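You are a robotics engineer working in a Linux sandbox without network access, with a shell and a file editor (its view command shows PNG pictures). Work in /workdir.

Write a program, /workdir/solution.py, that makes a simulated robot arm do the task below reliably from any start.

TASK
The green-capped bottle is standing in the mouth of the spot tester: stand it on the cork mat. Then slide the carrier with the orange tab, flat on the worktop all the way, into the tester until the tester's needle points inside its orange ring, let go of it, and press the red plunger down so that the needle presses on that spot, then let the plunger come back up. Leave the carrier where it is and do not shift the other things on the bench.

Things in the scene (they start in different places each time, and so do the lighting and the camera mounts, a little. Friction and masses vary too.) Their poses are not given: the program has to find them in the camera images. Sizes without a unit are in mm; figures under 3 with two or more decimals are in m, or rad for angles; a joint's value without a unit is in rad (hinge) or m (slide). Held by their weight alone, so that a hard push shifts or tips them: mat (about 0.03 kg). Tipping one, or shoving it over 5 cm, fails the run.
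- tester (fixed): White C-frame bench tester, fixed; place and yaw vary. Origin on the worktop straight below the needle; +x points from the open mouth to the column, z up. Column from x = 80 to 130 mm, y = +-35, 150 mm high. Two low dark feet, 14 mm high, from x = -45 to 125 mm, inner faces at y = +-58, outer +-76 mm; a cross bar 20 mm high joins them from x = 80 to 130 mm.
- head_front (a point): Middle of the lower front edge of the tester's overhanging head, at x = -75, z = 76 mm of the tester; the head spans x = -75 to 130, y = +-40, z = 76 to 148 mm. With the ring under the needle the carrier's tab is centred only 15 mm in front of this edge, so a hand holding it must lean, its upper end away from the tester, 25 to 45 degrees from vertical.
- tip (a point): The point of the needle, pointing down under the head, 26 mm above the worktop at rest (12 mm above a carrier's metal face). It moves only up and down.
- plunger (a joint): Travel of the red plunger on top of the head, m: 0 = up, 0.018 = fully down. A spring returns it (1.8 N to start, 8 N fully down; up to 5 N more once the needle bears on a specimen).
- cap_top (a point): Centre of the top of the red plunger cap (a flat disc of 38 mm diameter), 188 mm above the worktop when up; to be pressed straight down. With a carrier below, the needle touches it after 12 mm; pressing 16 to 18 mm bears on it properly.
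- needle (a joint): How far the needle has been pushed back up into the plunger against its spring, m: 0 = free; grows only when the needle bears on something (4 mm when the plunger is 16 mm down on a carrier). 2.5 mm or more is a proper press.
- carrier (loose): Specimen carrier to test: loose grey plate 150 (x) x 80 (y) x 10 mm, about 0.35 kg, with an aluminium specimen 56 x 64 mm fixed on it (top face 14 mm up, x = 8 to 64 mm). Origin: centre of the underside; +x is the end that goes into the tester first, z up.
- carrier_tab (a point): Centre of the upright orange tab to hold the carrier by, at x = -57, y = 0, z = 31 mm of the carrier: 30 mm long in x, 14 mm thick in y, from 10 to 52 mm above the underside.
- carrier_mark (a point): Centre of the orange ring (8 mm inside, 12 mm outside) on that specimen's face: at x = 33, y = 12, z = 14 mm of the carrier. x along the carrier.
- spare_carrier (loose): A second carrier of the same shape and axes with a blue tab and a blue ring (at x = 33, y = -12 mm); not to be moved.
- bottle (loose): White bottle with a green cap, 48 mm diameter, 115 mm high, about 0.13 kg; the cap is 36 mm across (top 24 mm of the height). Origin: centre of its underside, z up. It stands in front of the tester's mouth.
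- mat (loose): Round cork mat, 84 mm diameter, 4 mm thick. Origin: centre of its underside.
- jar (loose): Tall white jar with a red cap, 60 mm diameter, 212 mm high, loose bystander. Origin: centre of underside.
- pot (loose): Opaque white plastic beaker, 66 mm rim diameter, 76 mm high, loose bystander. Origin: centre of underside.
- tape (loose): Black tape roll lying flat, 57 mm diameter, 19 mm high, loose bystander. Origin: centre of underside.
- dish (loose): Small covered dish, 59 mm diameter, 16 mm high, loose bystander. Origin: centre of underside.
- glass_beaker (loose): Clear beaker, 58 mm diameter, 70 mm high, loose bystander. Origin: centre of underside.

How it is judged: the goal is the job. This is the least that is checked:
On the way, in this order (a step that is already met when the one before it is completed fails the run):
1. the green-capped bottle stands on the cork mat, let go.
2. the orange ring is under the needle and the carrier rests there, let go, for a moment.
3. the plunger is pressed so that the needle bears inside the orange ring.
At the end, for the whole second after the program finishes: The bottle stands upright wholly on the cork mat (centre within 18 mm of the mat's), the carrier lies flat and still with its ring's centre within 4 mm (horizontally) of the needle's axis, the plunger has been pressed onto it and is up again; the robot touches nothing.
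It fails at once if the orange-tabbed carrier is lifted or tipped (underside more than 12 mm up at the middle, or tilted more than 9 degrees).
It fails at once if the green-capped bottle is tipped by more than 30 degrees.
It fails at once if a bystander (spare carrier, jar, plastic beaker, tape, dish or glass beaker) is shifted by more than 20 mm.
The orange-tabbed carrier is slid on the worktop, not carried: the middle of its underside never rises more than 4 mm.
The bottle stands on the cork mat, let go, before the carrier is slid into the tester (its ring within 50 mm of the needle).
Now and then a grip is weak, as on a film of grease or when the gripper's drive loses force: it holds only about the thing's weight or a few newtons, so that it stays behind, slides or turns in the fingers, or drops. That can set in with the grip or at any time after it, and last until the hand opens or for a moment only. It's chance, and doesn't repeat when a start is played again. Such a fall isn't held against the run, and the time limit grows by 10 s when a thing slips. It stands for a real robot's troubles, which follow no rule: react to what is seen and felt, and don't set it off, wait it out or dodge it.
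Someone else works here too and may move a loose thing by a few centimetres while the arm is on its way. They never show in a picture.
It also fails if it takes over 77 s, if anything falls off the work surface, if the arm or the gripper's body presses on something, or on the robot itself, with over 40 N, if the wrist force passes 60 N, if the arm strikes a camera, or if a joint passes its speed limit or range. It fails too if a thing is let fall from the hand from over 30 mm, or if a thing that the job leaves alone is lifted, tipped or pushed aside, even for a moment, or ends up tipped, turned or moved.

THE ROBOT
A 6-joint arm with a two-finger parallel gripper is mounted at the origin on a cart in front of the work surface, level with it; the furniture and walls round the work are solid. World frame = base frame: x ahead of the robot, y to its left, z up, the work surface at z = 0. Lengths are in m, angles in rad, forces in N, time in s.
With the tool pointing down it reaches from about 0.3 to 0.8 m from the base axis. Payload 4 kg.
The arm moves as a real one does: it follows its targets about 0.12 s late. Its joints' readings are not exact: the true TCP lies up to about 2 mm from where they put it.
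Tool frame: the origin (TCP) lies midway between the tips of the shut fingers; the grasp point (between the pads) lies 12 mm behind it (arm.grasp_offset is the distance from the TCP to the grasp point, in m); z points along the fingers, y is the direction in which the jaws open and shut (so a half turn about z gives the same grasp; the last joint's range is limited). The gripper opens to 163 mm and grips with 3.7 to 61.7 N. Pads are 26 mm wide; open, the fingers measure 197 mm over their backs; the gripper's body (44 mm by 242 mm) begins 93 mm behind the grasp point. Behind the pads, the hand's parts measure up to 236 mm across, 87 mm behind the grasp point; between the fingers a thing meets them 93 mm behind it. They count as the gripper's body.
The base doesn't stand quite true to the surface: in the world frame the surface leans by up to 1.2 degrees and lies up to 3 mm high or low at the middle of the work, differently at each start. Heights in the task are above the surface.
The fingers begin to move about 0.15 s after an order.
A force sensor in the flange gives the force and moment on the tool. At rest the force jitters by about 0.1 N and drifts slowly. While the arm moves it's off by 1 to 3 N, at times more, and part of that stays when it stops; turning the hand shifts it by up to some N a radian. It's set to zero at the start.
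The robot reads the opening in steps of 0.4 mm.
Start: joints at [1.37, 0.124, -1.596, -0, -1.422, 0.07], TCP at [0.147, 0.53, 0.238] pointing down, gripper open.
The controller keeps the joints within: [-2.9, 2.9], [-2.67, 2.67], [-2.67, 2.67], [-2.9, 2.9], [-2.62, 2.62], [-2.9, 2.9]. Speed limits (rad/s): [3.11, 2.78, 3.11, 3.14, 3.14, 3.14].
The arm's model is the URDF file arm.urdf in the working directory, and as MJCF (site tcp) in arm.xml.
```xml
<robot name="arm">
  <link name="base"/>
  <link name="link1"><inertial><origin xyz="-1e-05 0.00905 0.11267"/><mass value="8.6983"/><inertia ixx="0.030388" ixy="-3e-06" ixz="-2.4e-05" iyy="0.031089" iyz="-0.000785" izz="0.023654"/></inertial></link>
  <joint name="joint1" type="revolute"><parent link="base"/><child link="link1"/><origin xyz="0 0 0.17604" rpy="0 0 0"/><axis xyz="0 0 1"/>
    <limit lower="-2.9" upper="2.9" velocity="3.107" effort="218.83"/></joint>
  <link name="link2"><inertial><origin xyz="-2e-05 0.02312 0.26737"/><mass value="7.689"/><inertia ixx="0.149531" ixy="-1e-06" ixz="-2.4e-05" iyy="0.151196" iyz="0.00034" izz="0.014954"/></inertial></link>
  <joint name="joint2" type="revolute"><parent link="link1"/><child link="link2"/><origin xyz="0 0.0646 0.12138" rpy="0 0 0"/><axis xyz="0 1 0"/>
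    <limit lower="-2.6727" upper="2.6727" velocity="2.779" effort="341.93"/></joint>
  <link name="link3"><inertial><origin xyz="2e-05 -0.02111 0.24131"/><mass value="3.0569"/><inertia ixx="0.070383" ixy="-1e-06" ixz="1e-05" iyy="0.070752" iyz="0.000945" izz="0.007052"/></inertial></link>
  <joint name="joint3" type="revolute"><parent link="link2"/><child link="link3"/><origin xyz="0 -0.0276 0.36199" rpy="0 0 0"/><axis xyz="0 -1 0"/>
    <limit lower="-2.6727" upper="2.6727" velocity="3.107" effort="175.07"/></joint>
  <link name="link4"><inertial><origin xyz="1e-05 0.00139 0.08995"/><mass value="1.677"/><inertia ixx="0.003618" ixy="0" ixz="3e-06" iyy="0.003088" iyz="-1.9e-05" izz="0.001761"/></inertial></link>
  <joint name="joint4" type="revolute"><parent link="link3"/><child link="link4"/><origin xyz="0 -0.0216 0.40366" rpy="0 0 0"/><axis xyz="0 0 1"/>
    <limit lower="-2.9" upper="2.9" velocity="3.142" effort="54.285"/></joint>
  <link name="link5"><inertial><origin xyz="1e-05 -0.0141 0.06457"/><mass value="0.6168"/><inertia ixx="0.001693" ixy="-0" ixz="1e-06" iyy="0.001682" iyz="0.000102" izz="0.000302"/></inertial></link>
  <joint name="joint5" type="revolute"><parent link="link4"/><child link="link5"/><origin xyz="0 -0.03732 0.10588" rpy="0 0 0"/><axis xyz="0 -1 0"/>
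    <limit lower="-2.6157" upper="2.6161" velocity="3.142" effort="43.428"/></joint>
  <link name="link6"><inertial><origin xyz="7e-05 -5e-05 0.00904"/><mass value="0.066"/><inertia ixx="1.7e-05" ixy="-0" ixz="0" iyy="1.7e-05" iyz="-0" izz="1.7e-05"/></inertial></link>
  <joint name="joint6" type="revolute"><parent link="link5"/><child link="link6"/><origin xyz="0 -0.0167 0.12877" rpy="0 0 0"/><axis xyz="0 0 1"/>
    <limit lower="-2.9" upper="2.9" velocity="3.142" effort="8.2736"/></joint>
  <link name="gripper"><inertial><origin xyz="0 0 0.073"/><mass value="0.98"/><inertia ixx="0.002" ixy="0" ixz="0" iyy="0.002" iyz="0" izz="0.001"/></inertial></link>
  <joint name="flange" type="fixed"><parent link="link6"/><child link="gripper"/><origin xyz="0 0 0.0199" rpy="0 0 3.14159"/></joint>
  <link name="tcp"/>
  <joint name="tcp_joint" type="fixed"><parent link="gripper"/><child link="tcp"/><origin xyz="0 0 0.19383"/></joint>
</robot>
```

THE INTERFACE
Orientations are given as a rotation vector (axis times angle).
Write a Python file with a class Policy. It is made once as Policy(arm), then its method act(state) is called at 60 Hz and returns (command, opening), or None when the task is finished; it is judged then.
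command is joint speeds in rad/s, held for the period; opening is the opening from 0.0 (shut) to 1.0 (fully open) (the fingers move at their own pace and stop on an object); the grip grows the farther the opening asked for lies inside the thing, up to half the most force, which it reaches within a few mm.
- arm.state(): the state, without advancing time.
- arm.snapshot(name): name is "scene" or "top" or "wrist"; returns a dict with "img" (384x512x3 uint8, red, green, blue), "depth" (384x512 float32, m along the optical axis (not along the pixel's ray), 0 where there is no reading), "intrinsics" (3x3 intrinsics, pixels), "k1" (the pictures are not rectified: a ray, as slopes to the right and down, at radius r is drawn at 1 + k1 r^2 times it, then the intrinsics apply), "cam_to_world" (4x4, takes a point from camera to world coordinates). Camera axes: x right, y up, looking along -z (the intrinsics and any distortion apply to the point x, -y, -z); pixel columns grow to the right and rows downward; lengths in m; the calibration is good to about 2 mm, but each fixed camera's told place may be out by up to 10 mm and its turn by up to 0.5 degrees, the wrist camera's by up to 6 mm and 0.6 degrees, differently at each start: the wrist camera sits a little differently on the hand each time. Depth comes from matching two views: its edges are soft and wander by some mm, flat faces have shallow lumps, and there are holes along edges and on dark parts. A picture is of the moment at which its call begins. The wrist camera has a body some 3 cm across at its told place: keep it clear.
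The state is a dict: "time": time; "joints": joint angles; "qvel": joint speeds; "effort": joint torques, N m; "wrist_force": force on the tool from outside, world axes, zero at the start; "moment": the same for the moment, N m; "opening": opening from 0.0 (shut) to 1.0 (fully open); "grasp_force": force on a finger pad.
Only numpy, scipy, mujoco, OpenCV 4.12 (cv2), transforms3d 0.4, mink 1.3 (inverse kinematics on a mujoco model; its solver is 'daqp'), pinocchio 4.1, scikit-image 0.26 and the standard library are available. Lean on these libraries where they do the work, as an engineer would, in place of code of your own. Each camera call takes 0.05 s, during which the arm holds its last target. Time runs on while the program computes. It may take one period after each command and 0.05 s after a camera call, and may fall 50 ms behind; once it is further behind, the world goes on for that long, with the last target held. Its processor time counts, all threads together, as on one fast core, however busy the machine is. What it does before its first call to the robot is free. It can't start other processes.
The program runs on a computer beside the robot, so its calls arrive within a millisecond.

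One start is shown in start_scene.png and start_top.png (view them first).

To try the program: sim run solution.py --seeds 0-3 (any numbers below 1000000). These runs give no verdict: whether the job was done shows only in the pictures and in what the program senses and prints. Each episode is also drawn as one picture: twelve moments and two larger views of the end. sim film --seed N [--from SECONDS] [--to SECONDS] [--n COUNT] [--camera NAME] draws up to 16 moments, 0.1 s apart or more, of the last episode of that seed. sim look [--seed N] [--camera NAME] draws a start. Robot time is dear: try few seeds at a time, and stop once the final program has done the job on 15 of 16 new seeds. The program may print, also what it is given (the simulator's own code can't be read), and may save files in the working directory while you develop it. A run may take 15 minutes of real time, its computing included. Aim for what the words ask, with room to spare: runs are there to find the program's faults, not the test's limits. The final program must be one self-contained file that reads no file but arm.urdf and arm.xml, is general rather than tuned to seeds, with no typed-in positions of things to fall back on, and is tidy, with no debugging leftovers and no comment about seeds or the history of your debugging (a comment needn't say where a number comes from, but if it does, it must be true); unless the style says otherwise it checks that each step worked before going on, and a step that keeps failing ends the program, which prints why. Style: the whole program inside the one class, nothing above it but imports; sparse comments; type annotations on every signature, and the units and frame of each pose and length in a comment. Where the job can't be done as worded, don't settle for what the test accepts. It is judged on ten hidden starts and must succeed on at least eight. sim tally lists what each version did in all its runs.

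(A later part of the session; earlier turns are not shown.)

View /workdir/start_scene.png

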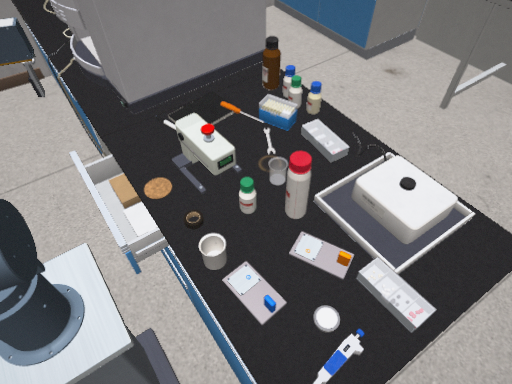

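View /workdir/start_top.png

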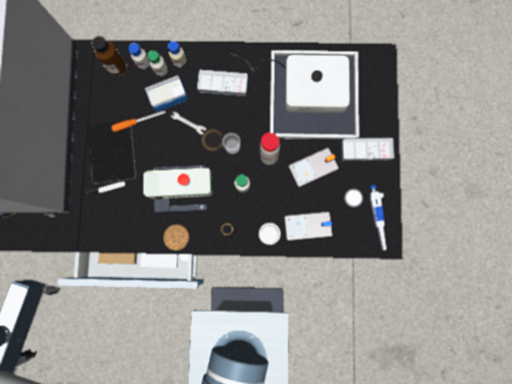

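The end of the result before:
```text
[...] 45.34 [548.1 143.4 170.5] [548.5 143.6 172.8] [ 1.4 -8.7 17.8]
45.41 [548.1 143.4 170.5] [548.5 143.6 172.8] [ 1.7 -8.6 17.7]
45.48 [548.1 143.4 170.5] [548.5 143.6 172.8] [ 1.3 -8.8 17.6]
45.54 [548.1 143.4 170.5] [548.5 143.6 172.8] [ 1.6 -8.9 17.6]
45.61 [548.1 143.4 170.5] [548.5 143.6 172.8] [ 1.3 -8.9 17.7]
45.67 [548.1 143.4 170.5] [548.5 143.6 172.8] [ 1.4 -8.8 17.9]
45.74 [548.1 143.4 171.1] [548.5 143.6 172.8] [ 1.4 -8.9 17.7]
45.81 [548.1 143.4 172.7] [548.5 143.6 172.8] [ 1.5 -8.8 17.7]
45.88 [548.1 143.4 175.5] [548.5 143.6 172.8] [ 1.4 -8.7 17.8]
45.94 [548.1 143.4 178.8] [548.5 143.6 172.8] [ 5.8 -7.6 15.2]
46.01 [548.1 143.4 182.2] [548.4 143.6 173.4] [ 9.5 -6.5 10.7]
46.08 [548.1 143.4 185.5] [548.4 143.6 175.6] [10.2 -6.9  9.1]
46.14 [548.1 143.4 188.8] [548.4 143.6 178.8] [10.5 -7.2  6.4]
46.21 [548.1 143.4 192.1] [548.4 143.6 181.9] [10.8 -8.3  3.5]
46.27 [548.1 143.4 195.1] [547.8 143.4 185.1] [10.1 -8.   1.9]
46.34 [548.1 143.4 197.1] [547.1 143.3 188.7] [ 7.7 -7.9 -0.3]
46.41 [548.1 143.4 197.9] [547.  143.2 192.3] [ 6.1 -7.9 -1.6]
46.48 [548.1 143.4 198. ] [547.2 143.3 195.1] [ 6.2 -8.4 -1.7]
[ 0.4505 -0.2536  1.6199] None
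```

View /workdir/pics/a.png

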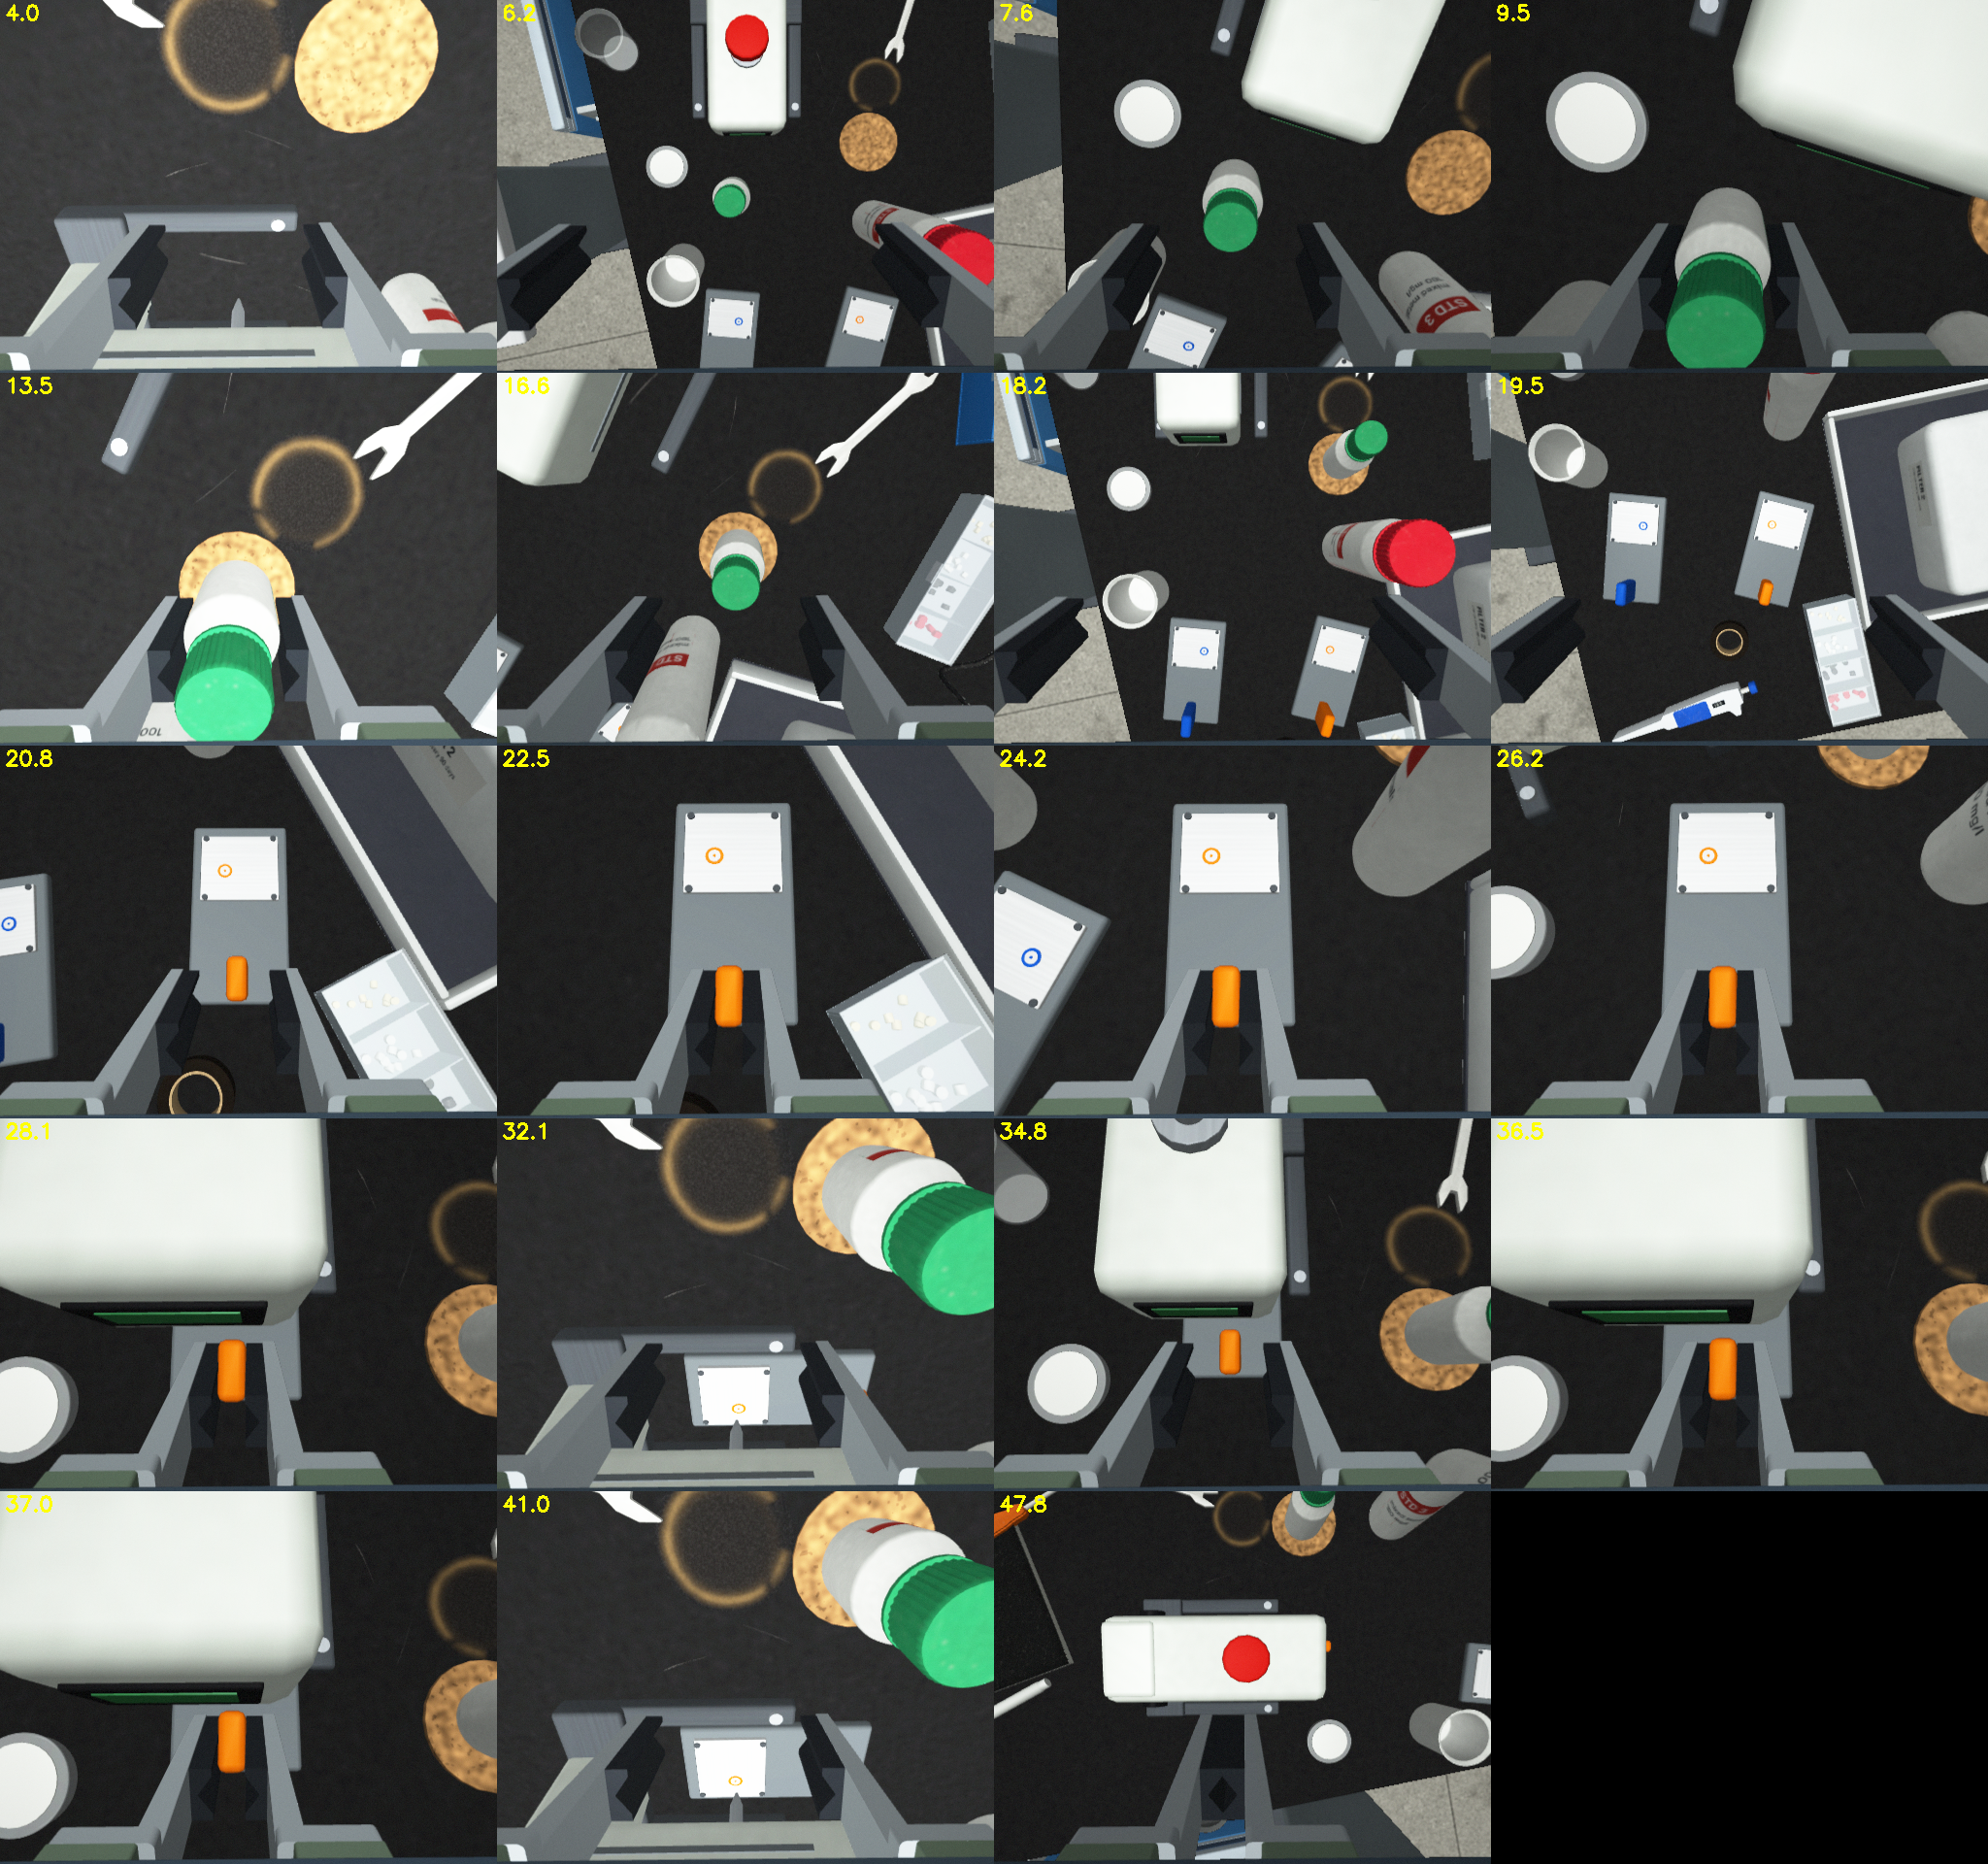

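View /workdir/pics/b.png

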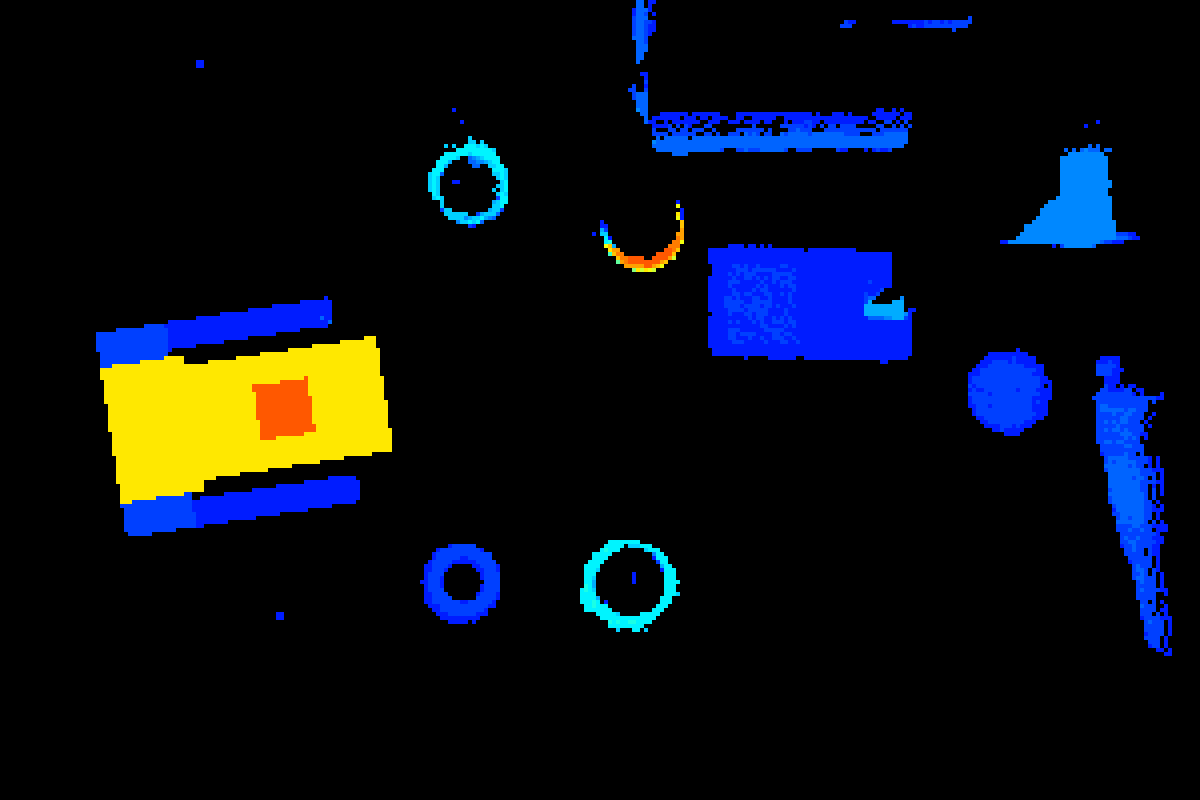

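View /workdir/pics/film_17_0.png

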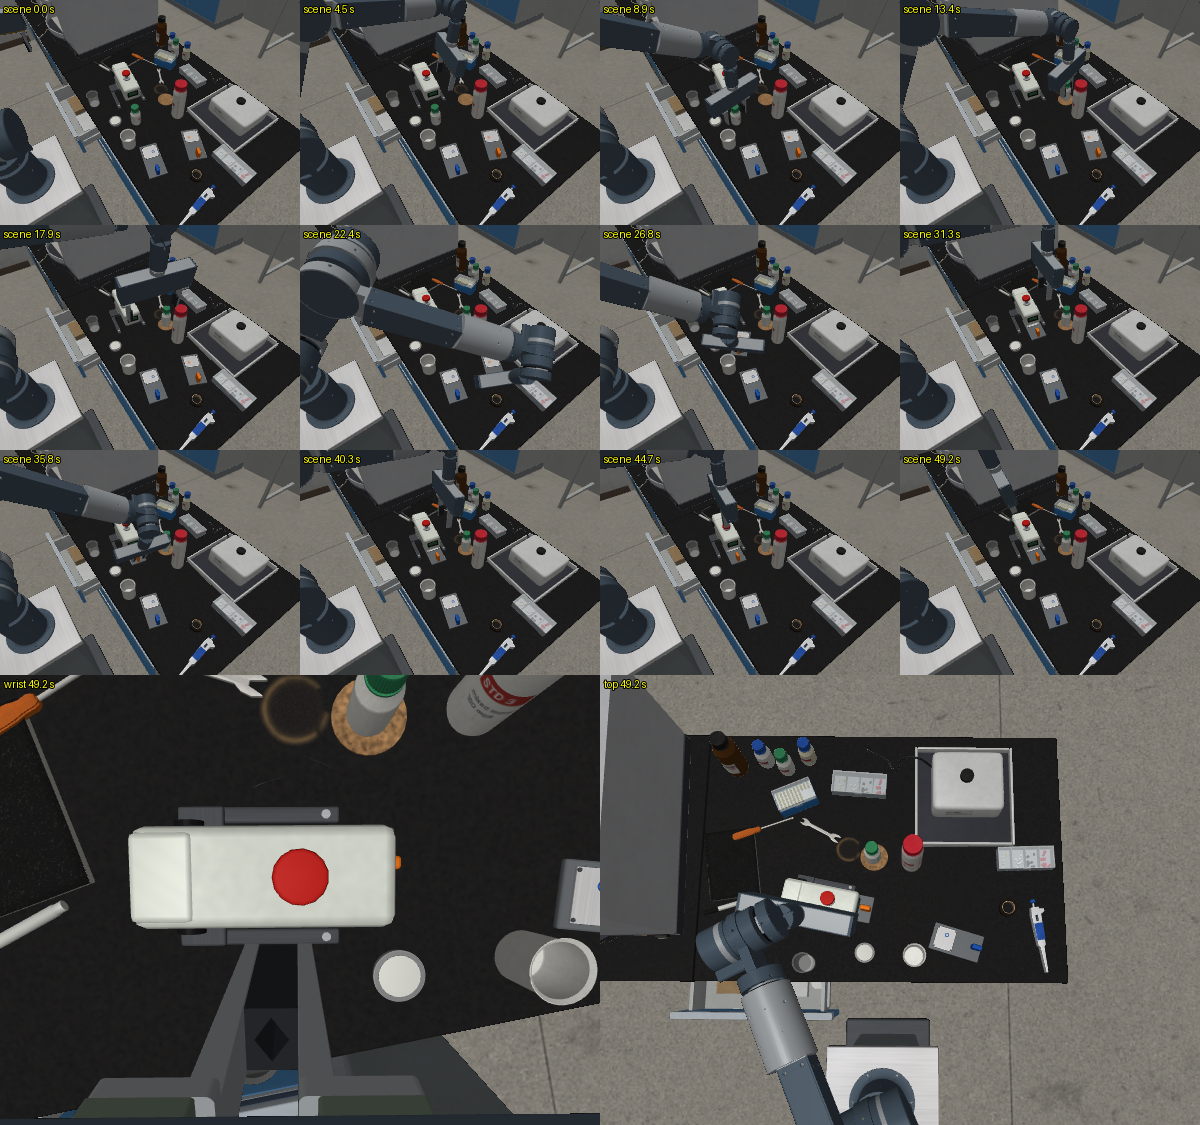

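```bash
cd /workdir; cat > dev/ed.py <<'E'
s=open('/workdir/solution.py').read()
def rep(a,b):
    global s
    assert s.count(a)==1,(s.count(a),a)
    s=s.replace(a,b)
def between(a,b,new):
    global s
    i=s.index(a);j=s.index(b,i);s=s[:i]+new+s[j:]
def save(): open('/workdir/solution.py','w').write(s)
E
cat > dev/e1.py <<'E'
from ed import *
rep("        self.outline = np.zeros","        self.jar: Optional[np.ndarray] = None  # m, bench frame: (x, y)\n        self.pinch = self.TAB_GRIP.copy()  # m, carrier frame: the grasp point as the camera sees it\n        self.rise = 0.0  # m that the sliding hand has yielded upwards\n        self.outline = np.zeros")
between("    def run(self)","    def study_tester",'''    def run(self) -> Steps:
        tab = self.overview()  # m, bench frame
        views = yield from self.study_tester()
        mat = yield from self.clear_bottle(views)  # m, bench frame
        yield from self.seat_carrier(tab, mat)
        yield from self.press_plunger()
        self.say("done")

    def overview(self) -> np.ndarray:
        """Places tester and jar roughly with a fixed camera; returns the orange tab's rough (x, y)."""
        tester = tab = None
        for name in ("top", "scene") * 2:
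            view = self.look(name)
            if tester is None:
                tester, self.jar = self.find_tester(view), self.find_jar(view)
                self.outline = self.worktop_outline(view)
            if tab is None:
                tab = self.find_tab(view)
            if tester is not None and tab is not None:
                self.tester = tester
                return tab.top[:2]
        raise RuntimeError("the fixed cameras do not show the tester and the orange tab")

''')
rep("""        self.tester = tester
        self.calibrate(first)
""","""        rough, self.tester = self.tester, tester
        self.calibrate(first)
        if self.jar is not None:
            self.jar = self.jar + (self.tester - rough)[:2]
""")
between("        lost = self.grip_guard()","    def set_bottle_down",'''        lost = self.grip_guard()
        z = self.BOTTLE_GRIP_Z + self.lift_for(route)  # m, TCP height
        here = self.hand()[[0, 1, 3]]  # pose
        part, ahead = route[:0], route
        slip = np.zeros(3)  # m, tool frame
        for _ in range(20):
            held = yield from self.move([np.r_[p[:2], z, p[2], 0] for p in [here, *part]], 0.14, lost)
            view, here = self.look(), self.hand()[[0, 1, 3]]
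            now = self.in_hand(view, "green")
            slip = slip if now is None else now - gripped
            mat = self.either(self.find_mat(view, mat), mat)
            if not held or now is None or np.linalg.norm(slip) > 0.004:
                self.say("the grip on the bottle failed: setting it down")
                if abs(self.width() - 2 * self.BOTTLE_RADIUS) < 0.004:
                    yield from self.reach_level_ground(route, mat, z + max(slip[2], 0))
                    slip = self.either(self.in_hand(self.look(), "green"), gripped + slip) - gripped
                break
            if np.linalg.norm(mat - route[-1, :2]) > 0.005:
                route = ahead = self.plan_carry(here[:2], mat, here[2])
                z = max(z, self.BOTTLE_GRIP_Z + self.lift_for(route))
            if len(ahead) == 0:
                break
            # Short legs near the mat, so that a bottle that has slid down cannot shove it far.
            outside = np.sum(np.linalg.norm(ahead[:, :2] - mat, axis=1) > self.MAT_RADIUS + self.BOTTLE_RADIUS)
            part = self.next_leg(ahead[:outside], 0.08) if outside > 1 else self.next_leg(ahead, 0.04)
            ahead = ahead[len(part):]
        yield from self.set_bottle_down(slip, mat)
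        return mat

    def reach_level_ground(self, route: np.ndarray, mat: np.ndarray, z: float) -> Steps:
        """Follows the poses at TCP height z to the nearest one where the bottle can stand."""
        here = self.hand()[[0, 1, 3]]  # pose
        now = np.linalg.norm(route - here, axis=1).argmin()
        off_mat = np.linalg.norm(route[:, :2] - mat, axis=1) - self.MAT_RADIUS  # m
        level = np.flatnonzero((self.ground_room(route) > 0.003) & (np.abs(off_mat) > self.BOTTLE_RADIUS))
        if len(level) and now not in level:
            end = level[np.abs(level - now).argmin()]
            way = route[now:end + 1] if end > now else route[end:now + 1][::-1]
            yield from self.move([np.r_[p[:2], z, p[2], 0] for p in [here, *way]], 0.1, self.bump_guard(10))

''')
rep("if np.linalg.norm(miss) < self.SEAT_TOLERANCE:","late = self.state[\"time\"] > self.LAST_CORRECTION\n                    if np.linalg.norm(miss) < self.SEAT_TOLERANCE * (1.75 if late else 1):")
rep("    TIME_LIMIT = 77.0  # s\n","    LAST_CORRECTION = 56.0  # s: a later one would leave too little time for the press\n")
between("        hand = self.tab_hand(carrier, lean)\n        entry","    def ring_miss",'''        self.pinch[0], self.rise = self.TAB_GRIP[0], -0.0005
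        hand = self.tab_hand(carrier, lean)
        entry = np.r_[self.tab_hover(carrier, lean)[:2], hand[2] + 0.025, hand[3:]]
        held = yield from self.move([entry, hand], 0.1, self.bump_guard(15))
        unloaded = self.state["wrist_force"][2]
        held = held and (yield from self.grip(np.ptp(self.TAB_BOX[:, 1])))
        view = self.look()
        gripped = self.in_hand(view, "orange")  # m, tool frame
        held = held and gripped is not None
        level = self.tool(hand)[:2, :3]  # tool frame to bench (x, y)
        while held and len(route):
            carrier = self.held_pose(view.flange)
            ring = self.find_ring(view, self.place(carrier, self.RING), 0.012)
            if ring is not None:
                self.pinch -= self.local(carrier, np.r_[ring, self.RING[2]]) - self.RING
            part = route if len(route) == 1 else self.next_leg(route[:-1], 0.13)
            route = route[len(part):]
            leg = [self.tab_hand(pose, lean) for pose in part]
            held = yield from self.move(leg, 0.1 if len(route) else 0.03, self.grip_guard(), unloaded)
            if held and not len(route):
                yield from self.wait(0.3)
            view = self.look()
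            now = self.in_hand(view, "orange")
            held = held and now is not None and np.linalg.norm(level @ (now - gripped)) < 0.003
        yield from self.release(self.TAB_GAP)
        carrier = self.held_pose(self.forward(self.target))
        hover = self.tab_hover(carrier, lean)
        yield from self.move([np.r_[hover[:2], entry[2], hover[3:]], hover], 0.15)
        return carrier, held

''')
between("            for depth, speed in ((0.013","        else:\n            raise RuntimeError(\"the needle was",'''            for depth, speed in ((0.012, 0.03), (0.025, 0.007)):  # m, m/s
                yield from self.move([cap - depth * up], speed, self.press_guard(rest + 12.5))
            yield from self.wait(0.4)
            force = self.state["wrist_force"][2] - rest
            depth = self.CAP_Z - self.hand(self.forward(self.state["joints"]))[2]
            yield from self.move([cap + 0.012 * up], 0.05)
            self.say(f"pressed {depth * 1000:.1f} mm with {force:.1f} N")
            if depth > 0.012 and force > 10.5:
                break
''')
rep("cap + 0.006 * up","cap + 0.01 * up")
between("    def hand(self)","        return np.r_[tool[:3, 3]",'''    def hand(self, flange: Optional[np.ndarray] = None) -> np.ndarray:
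        """The hand at the joint targets, or at flange (tool frame to base frame, m)."""
        tool = np.linalg.solve(self.bench, self.forward(self.target) if flange is None else flange)
''')
between("    def tab_hand","    # ---------------------------------------------------------------- motion",'''    def tab_hand(self, carrier: np.ndarray, lean: float, away: Sequence[float] = (0, 0, 0)) -> np.ndarray:
        """The hand that holds a carrier at that pose, or is away (m, carrier frame) from there."""
        tcp = self.pinch + away + self.arm.grasp_offset * np.array([np.sin(lean), 0, -np.cos(lean)])
        return np.r_[self.place(carrier, tcp), carrier[2], lean]

    def tab_hover(self, carrier: np.ndarray, lean: float) -> np.ndarray:
        """The hand above the tab, drawn back so that it can rise past the tester's head."""
        return self.tab_hand(carrier, lean, (-0.028 * np.sin(lean), 0, 0.055))

    def held_pose(self, flange: np.ndarray) -> np.ndarray:
        """Pose of the held carrier; flange is tool frame to base frame, m."""
        hand = self.hand(flange)
        return np.r_[hand[:2] - self.tab_hand(np.array([0, 0, hand[3]]), hand[4])[:2], hand[3]]

''')
between("             guard: Optional[Callable[[], bool]] = None, hug","            yield (joints - self.target)",'''             guard: Optional[Callable[[], bool]] = None, unloaded: Optional[float] = None) -> Steps:
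        """Goes through the hands at the speed (m/s); returns False if the guard stopped it.

        Given the unloaded hand's vertical force, the height yields so that what is held keeps
        pressing lightly on the worktop.
        """
        risen = 0.0 if unloaded is None else self.rise  # m
        for joints in self.trajectory(np.array(hands) + [0, 0, risen, 0, 0], speed):
            if guard is not None and guard():
                yield from self.settle()
                return False
            if unloaded is not None:
                load = self.state["wrist_force"][2] - unloaded
                self.rise = np.clip(self.rise + 0.0004 * (load - np.clip(load, 2, 5)) * self.DT, -0.003, 0.003)
                shift = self.forward(joints)[2, :3] * (self.rise - risen)  # m, tool frame
                jacobian = self.config.get_frame_jacobian("tcp", "site")
                joints = joints + np.linalg.solve(jacobian, np.r_[shift, 0, 0, 0])
''')
between("    def grip_guard","    # ---------------------------------------------------------------- planning",'''    def grip_guard(self) -> Callable[[], bool]:
        width, squeeze, bumped = self.width(), self.state["grasp_force"], self.bump_guard(25)

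        def tripped() -> bool:
            return abs(self.width() - width) > 0.002 or self.state["grasp_force"] < 0.3 * squeeze or bumped()
        return tripped

''')
rep("""                points = self.solid_points(view)
""","""                self.jar = self.either(self.find_jar(view), self.jar)
                points = self.solid_points(view)
""")
between("        if mat is not None:\n            grid","        levels = ",'''        labels, _ = ndimage.label(heights, np.ones((3, 3)))
        heights[np.bincount(labels.ravel())[labels] < 10] = 0
        grid = np.moveaxis(np.indices(heights.shape), 0, -1) * self.MAP_CELL[:2] + self.MAP_ORIGIN[:2]
        for centre, radius, height in ((self.jar, self.JAR_RADIUS, self.JAR_HEIGHT), (mat, self.MAT_RADIUS, 0.01),
                                       (mat, self.BOTTLE_RADIUS, self.BOTTLE_HEIGHT + self.MAT_HEIGHT)):
            if centre is not None:
                heights = np.maximum(heights, height * (np.linalg.norm(grid - centre, axis=-1) < radius + 0.002))
''')
rep("    BOTTLE_GAP, TAB","    JAR_HEIGHT, JAR_RADIUS = 0.212, 0.030  # m\n    BOTTLE_GAP, TAB")
rep("[-0.058, 0.0, 0.034]","[-0.058, 0.0, 0.036]")
rep("    def find_bottle(",'''    def find_jar(self, view: SimpleNamespace) -> Optional[np.ndarray]:
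        """(x, y) of the tall jar, if the view shows its cap."""
        for cap in self.blobs(view, "red"):
            if abs(cap.top[2] - self.JAR_HEIGHT) < 0.012 and cap.size > 0.06:
                if view.name != "wrist":
                    return cap.top[:2]
                return self.find_disc(view, "red", cap.top, self.JAR_HEIGHT, self.JAR_RADIUS, 0.0, 0.012)
        return None

    def find_bottle(''')
between("    def next_leg","    def plan_carry",'''    def next_leg(self, route: np.ndarray, longest: float) -> np.ndarray:
        """The first of the equal parts, at most that long (m), into which the poses divide."""
        along = self.spacing(route)
        return route[along <= along[-1] / max(np.ceil(along[-1] / longest), 1)]

''')
between("    def lift_for","    def plan_slide",'''    def ground_room(self, route: np.ndarray) -> np.ndarray:
        """Clearance (m) of a bottle standing at each pose."""
        return self.field[self.cells(route[:, None] * [1, 1, 0] + self.rim(0.0))].min(1)

    def lift_for(self, route: np.ndarray) -> float:
        """Height (m) at which the bottle's underside clears what lies along the poses."""
        return 0.013 if self.ground_room(route).min() > 0.005 else 0.028

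''')
rep("return self.LEAN, np.array([carrier, goal])\n","""return self.LEAN, goal[None]
        # The goal is close to one foot, so the search ends just short of it, nearer the middle.
        dock = np.r_[self.place(goal, [-0.008, 0.009, 0])[:2], goal[2]]  # pose
""")
rep("self.nearest(poses, goal)\n","self.nearest(poses, dock)\n")
rep("choice = self.LEAN, self.smooth(poses[chain], carrier, goal)","choice = self.LEAN, np.vstack([self.smooth(poses[chain], carrier, dock), goal])")
save()
E
python dev/e1.py
cat >> dev/rec_tail.py <<'E'
    def find_needle(s,v):
        r=super().find_needle(v)
        if r is not None:
            if not hasattr(s,'pre'): s.pre=v
            else:
                L=lambda x:None if x is None else (s.local(s.tester,np.r_[x,0])[:2]*1e3).round(1)
                s.say(f'needle now {L(r)} pre {L(super().find_needle(s.pre))} ring {L(s.find_ring(v,s.tester,.02))} pinch {(s.pinch*1e3).round(1)} rise {s.rise*1e3:.1f}')
        return r
E
dev/go.sh 1-4
```

```text
seed 1: ran (50.62 s, 0.72 s of it while the program computed)
  peaks (forces smoothed over 0.04 s; joint_speed as a share of its limit): {'wrist_N': 26.61, 'joint_speed': 0.63}
  printed:
    [  2.1 s] cal [0, 1, 2] 0.04 [0.5416 0.1834 1.7267] mount [ 0.  0. -0.] bench [-0.0189  0.      0.9998  0.007 ]
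    [  4.0 s] cal [3] 0.16 [0.546  0.1819 1.7245] mount [-1.   0.3  1.5] bench [-0.0095 -0.0037  0.9999  0.0049]
    [  6.3 s] cal [0, 1, 2] 0.60 [0.5447 0.1787 1.7241] mount [2.5 0.2 1.5] bench [-0.0069 -0.0013  1.      0.0028]
    [  6.3 s] carry [0.574 0.014 1.496] -> [0.382 0.219 0.239] lift 0.013
    [  9.7 s]   inhand [  4.9   0.5 -69.8] w 46.4 g 31 F [ 0.9  1.2 -1.1]
    [ 10.5 s]   inhand [  5.1   0.5 -69.9] w 46.4 g 31 F [ 1.7  1.  -1.8]
    [ 11.7 s]   inhand [  5.    0.5 -70. ] w 46.4 g 31 F [-0.4 -0.9 -1.4]
    [ 12.6 s]   inhand [  5.1   0.5 -69.8] w 46.4 g 31 F [-3.9 -0.4 -0.2]
    [ 13.6 s]   inhand [  5.1   0.5 -69.9] w 46.4 g 31 F [-4.6 -0.3 -1.6]
    [ 14.6 s]   inhand [  5.1   0.4 -70. ] w 46.4 g 31 F [-5.3 -0.2 -1.9]
    [ 15.4 s]   inhand [  5.1   0.5 -70. ] w 46.4 g 31 F [-4.7 -0.9 -1.8]
    [ 16.3 s]   inhand [  5.1   0.5 -70. ] w 46.4 g 31 F [-5.3 -0.7 -0.9]
    [ 19.2 s] the bottle stands 1.0 mm from the mat's centre
    [ 21.2 s] cal [0] 0.56 [0.5448 0.1783 1.7236] mount [2.9 0.9 1.1] bench [-7.3e-03 -9.0e-04  1.0e+00  2.4e-03]
    [ 22.6 s] cal [] 0.54 [0.5448 0.1783 1.7231] mount [2.8 1.1 1. ] bench [-0.0077 -0.0017  1.      0.0026]
    [ 22.6 s] slide lean 0.47 [ 0.4505 -0.2536  1.62  ] -> [0.5616 0.1475 1.7231]
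    [ 25.6 s]   inhand [  7.8  -0.6 -26.5] w 13.7 g 31 F [ 1.4 -0.2 -0.5]
    [ 26.3 s]   inhand [  7.7  -0.7 -26.2] w 13.7 g 31 F [-1.1 -1.6  5.2]
    [ 27.7 s] the carrier slipped or caught: taking a new grip
    [ 27.7 s] slide lean 0.47 [ 0.4611 -0.2421  1.5056] -> [0.5616 0.1475 1.7231]
    [ 30.3 s]   inhand [  7.6  -0.7 -26.4] w 13.7 g 31 F [ 1.5 -0.5  0. ]
    [ 31.8 s]   inhand [  7.7  -0.7 -26.4] w 13.7 g 31 F [-1.  -1.3 -4.5]
    [ 33.4 s]   inhand [  7.7  -0.7 -26.6] w 13.7 g 31 F [-2.1 -2.8  4. ]
    [ 35.0 s]   inhand [  7.6  -0.7 -26.4] w 13.7 g 31 F [-1.1 -2.8  0.8]
    [ 36.7 s]   inhand [  7.7  -0.6 -26.6] w 13.7 g 31 F [ 2.   0.5 -2.3]
    [ 38.0 s]   inhand [  7.6  -0.7 -26.5] w 13.7 g 31 F [ 1.4  0.5 -1.5]
    [ 42.0 s] the ring is 1.5 mm from the needle
    [ 48.0 s] pressed 16.4 mm with 19.1 N
    [ 49.2 s] done
seed 2: ran (50.95 s, 0.95 s of it while the program computed)
  peaks (forces smoothed over 0.04 s; joint_speed as a share of its limit): {'wrist_N': 19.96, 'joint_speed': 0.63}; upsets: ['mat was moved 19 mm at 3.3 s']
  printed:
    [  2.1 s] cal [0, 1, 2] 0.03 [0.5338 0.1447 1.4106] mount [ 0. -0.  0.] bench [ 0.0027  0.0114  0.9999 -0.0037]
    [  4.0 s] cal [1, 3] 0.06 [0.5379 0.1451 1.4095] mount [0.1 2.5 0.7] bench [ 0.0063  0.0134  0.9999 -0.0051]
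    [  6.3 s] cal [0, 1, 2] 0.08 [0.5379 0.146  1.4068] mount [-0.3  3.3  0.2] bench [ 0.0051  0.0151  0.9999 -0.0053]
    [  6.3 s] carry [ 0.501 -0.006  1.488] -> [0.726 0.033 1.697] lift 0.013
    [  9.9 s]   inhand [  5.4   0.7 -68. ] w 46.7 g 26 F [-0.5 -0.2  0.8]
    [ 10.7 s]   inhand [  5.5   0.6 -67.9] w 46.7 g 26 F [ 0.3  0.1 -2.1]
    [ 11.9 s]   inhand [  5.4   0.6 -67.8] w 46.7 g 26 F [ 0.8 -0.1 -1.5]
    [ 12.8 s]   inhand [  5.5   0.6 -67.9] w 46.7 g 26 F [-0.6 -0.2 -0.8]
    [ 13.7 s]   inhand [  5.5   0.6 -67.9] w 46.7 g 26 F [ 0.6  0.4 -2. ]
    [ 14.5 s]   inhand [  5.4   0.6 -67.9] w 46.7 g 26 F [-0.2  0.6 -1.5]
    [ 15.2 s]   inhand [  5.5   0.5 -67.9] w 46.7 g 26 F [-0.7  0.2 -1.8]
    [ 18.7 s] the bottle stands 1.5 mm from the mat's centre
    [ 20.2 s] cal [1] 0.28 [0.5377 0.1454 1.4082] mount [-0.6  3.7  0.8] bench [ 0.0037  0.0099  0.9999 -0.0035]
    [ 21.5 s] cal [] 0.17 [0.5377 0.1456 1.4093] mount [-0.5  3.4  0.4] bench [ 0.0043  0.0122  0.9999 -0.0044]
    [ 21.5 s] slide lean 0.22 [ 0.6262 -0.2239  1.2599] -> [0.5302 0.1001 1.4093]
    [ 24.8 s]   inhand [  6.7   0.1 -23.3] w 13.7 g 31 F [-0.3 -1.2  0.9]
    [ 26.3 s]   inhand [  6.8   0.1 -23.3] w 13.7 g 31 F [-0.9 -3.9  6.6]
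    [ 28.4 s]   inhand [  6.6   0.1 -23. ] w 13.7 g 31 F [ 0.5 -2.1  5.8]
    [ 30.4 s]   inhand [  6.9   0.1 -24.8] w 13.7 g 31 F [-2.  -0.7  9. ]
    [ 31.6 s]   inhand [  3.   -0.2 -27.6] w 13.7 g 31 F [ 2.2 -1.2  0.4]
    [ 33.0 s] the carrier slipped or caught: taking a new grip
    [ 33.0 s] slide lean 0.47 [0.5312 0.1    1.4093] -> [0.5442 0.1111 1.4093]
    [ 35.8 s]   inhand [  7.8  -0.1 -24.6] w 13.7 g 31 F [-0.8 -1.2  0.4]
    [ 36.6 s]   inhand [  7.9  -0.1 -24.6] w 13.7 g 31 F [-3.7 -2.1  6.7]
    [ 38.1 s]   inhand [  7.9  -0.1 -24.5] w 13.7 g 31 F [-2.1 -1.4  4.8]
    [ 42.2 s] the ring is 1.0 mm from the needle
    [ 48.4 s] pressed 15.4 mm with 19.4 N
    [ 49.5 s] done
seed 3: ran (33.6 s, 0.65 s of it while the program computed)
  peaks (forces smoothed over 0.04 s; joint_speed as a share of its limit): {'wrist_N': 20.48, 'joint_speed': 0.63}; upsets: ['mat was moved 25 mm at 1.1 s']
  printed:
    [  2.1 s] cal [0, 1, 2] 0.02 [0.5317 0.1448 1.5934] mount [-0.  0.  0.] bench [ 0.017   0.0111  0.9998 -0.0119]
    [  4.0 s] cal [3] 0.06 [0.5357 0.1422 1.5896] mount [-1.1  4.  -4.1] bench [ 0.0173  0.0031  0.9998 -0.0161]
    [  6.2 s] cal [0, 1, 2] 0.11 [0.5329 0.1429 1.5812] mount [-0.5 -0.6 -3.4] bench [ 0.0209  0.0072  0.9998 -0.0159]
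    [  6.2 s] carry [ 0.538 -0.029 -1.838] -> [0.374 0.267 2.141] lift 0.013
    [ 11.0 s]   inhand [  6.1   1.  -69. ] w 46.4 g 31 F [-2.8 -3.1 -1.9]
    [ 11.8 s]   inhand [  6.2   1.  -69.1] w 46.4 g 31 F [-2.7 -2.7 -3.3]
    [ 13.0 s]   inhand [  6.1   0.9 -68.9] w 46.4 g 31 F [-1.7 -3.2 -3.3]
    [ 14.2 s]   inhand [  6.    1.  -68.9] w 46.4 g 31 F [-0.6 -2.4 -2.4]
    [ 15.2 s]   inhand [  6.    0.9 -68.8] w 46.4 g 31 F [-0.2 -3.3 -2.3]
    [ 16.2 s]   inhand [  6.1   0.9 -69. ] w 46.4 g 31 F [-0.2 -3.1 -2.2]
    [ 17.3 s]   inhand [  6.1   1.  -69. ] w 46.4 g 31 F [ 1.  -2.3 -2.3]
    [ 18.5 s]   inhand [  6.1   0.9 -69. ] w 46.4 g 31 F [ 1.6 -2.7 -1.9]
    [ 19.7 s]   inhand [  6.1   0.9 -68.9] w 46.4 g 31 F [ 0.4 -0.5 -2.1]
    [ 20.9 s]   inhand [  6.1   0.9 -69. ] w 46.4 g 31 F [ 0.4 -0.4 -2.1]
    [ 22.1 s]   inhand [  6.    0.9 -69. ] w 46.4 g 31 F [ 0.3 -0.1 -2.1]
    [ 23.3 s]   inhand [  6.1   0.9 -69. ] w 46.4 g 31 F [ 0.2  0.7 -2.5]
    [ 24.3 s]   inhand [  6.1   0.9 -69. ] w 46.4 g 31 F [-1.5  1.1 -2.4]
    [ 25.1 s]   inhand [  6.1   1.  -69. ] w 46.4 g 31 F [-1.4  1.  -2.2]
    [ 28.7 s] the bottle stands 1.6 mm from the mat's centre
    [ 30.6 s] cal [0, 1] 0.25 [0.5327 0.143  1.5835] mount [-0.7  0.  -3.7] bench [ 0.0209  0.0066  0.9998 -0.0158]
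    [ 31.9 s] cal [] 0.95 [0.5314 0.142  1.5852] mount [1.4 0.2 1.4] bench [ 0.0115  0.0051  0.9999 -0.0057]
    [ 31.9 s] giving up: there is no clear way for the carrier into the tester
seed 4: ran (55.98 s, 0.72 s of it while the program computed)
  peaks (forces smoothed over 0.04 s; joint_speed as a share of its limit): {'wrist_N': 21.65, 'joint_speed': 0.63}
  printed:
    [  2.1 s] cal [0, 1, 2] 0.03 [0.5594 0.1575 1.4167] mount [ 0. -0.  0.] bench [-1.460e-02 -7.000e-04  9.999e-01  4.700e-03]
    [  4.0 s] cal [1, 3] 0.07 [0.5597 0.1548 1.4095] mount [0.  0.7 0.4] bench [-0.016  -0.0054  0.9999  0.0061]
    [  6.1 s] cal [0, 1, 2] 0.31 [0.5576 0.156  1.4093] mount [-0.5 -3.4  0.3] bench [-0.008  -0.0033  1.      0.0031]
    [  6.1 s] carry [5.390e-01 1.000e-03 1.488e+00] -> [0.388 0.217 2.326] lift 0.028
    [  9.4 s]   inhand [  7.5   1.  -67.9] w 46.7 g 31 F [ 1.  -0.5 -0.9]
    [ 10.4 s]   inhand [  7.5   1.  -67.9] w 46.7 g 31 F [ 0.9 -0.2 -2. ]
    [ 11.5 s]   inhand [  7.5   0.9 -67.9] w 46.7 g 31 F [ 1.1  0.1 -1.8]
    [ 12.7 s]   inhand [  7.5   0.9 -68. ] w 46.7 g 31 F [ 2.1 -0.2 -1.3]
    [ 13.8 s]   inhand [  7.5   0.9 -68.1] w 46.7 g 31 F [ 2.4 -0.8 -1.6]
    [ 14.8 s]   inhand [  7.5   0.9 -67.9] w 46.7 g 31 F [ 4.2 -1.9 -1.3]
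    [ 15.8 s]   inhand [  7.5   1.  -67.9] w 46.7 g 31 F [ 4.7 -1.7 -1.3]
    [ 16.6 s]   inhand [  7.6   1.  -68. ] w 46.7 g 31 F [ 4.7 -1.7 -1.5]
    [ 20.2 s] the bottle stands 2.1 mm from the mat's centre
    [ 22.0 s] cal [0, 1] 0.33 [0.5575 0.156  1.4093] mount [-0.6 -3.2  0. ] bench [-0.008  -0.0033  1.      0.0028]
    [ 23.3 s] cal [] 0.55 [0.5574 0.1557 1.4092] mount [ 0.  -3.1 -0.7] bench [-5.3e-03 -3.5e-03  1.0e+00  5.0e-04]
    [ 23.3 s] slide lean 0.47 [ 0.4623 -0.2302  1.5649] -> [0.564  0.1212 1.4092]
    [ 26.6 s]   inhand [  7.7   0.4 -24.8] w 13.7 g 31 F [ 1.5 -0.7 -1. ]
    [ 28.1 s]   inhand [  7.8   0.4 -24.8] w 13.7 g 31 F [ 0.4 -1.6 -4.7]
    [ 29.8 s]   inhand [  7.7   0.5 -25. ] w 13.7 g 31 F [ 1.8 -5.2  7.1]
    [ 31.3 s]   inhand [  7.7   0.4 -24.6] w 13.7 g 31 F [ 2.  -2.5 -3.9]
    [ 33.1 s]   inhand [  7.9   0.4 -25.1] w 13.7 g 31 F [-1.8 -3.   8.8]
    [ 34.5 s]   inhand [  8.    0.5 -24.9] w 13.7 g 31 F [-1.  -2.5  5.5]
    [ 38.5 s] the ring is 4.6 mm from the needle
    [ 38.5 s] slide lean 0.47 [0.568  0.1235 1.4092] -> [0.568  0.1235 1.4092]
    [ 43.0 s]   inhand [  8.1   0.5 -24.4] w 13.7 g 31 F [ 1.7 -2.  -1.3]
    [ 44.0 s]   inhand [  8.2   0.5 -24.7] w 13.7 g 31 F [-1.5 -0.9  5.4]
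    [ 48.0 s] the ring is 1.1 mm from the needle
    [ 53.4 s] pressed 12.8 mm with 18.4 N
    [ 54.5 s] done
seed 1 drawn, picture: /workdir/pics/film_21_1.png
seed 2 drawn, picture: /workdir/pics/film_21_2.png
seed 3 drawn, picture: /workdir/pics/film_21_3.png
seed 4 drawn, picture: /workdir/pics/film_21_4.png
4 run
```

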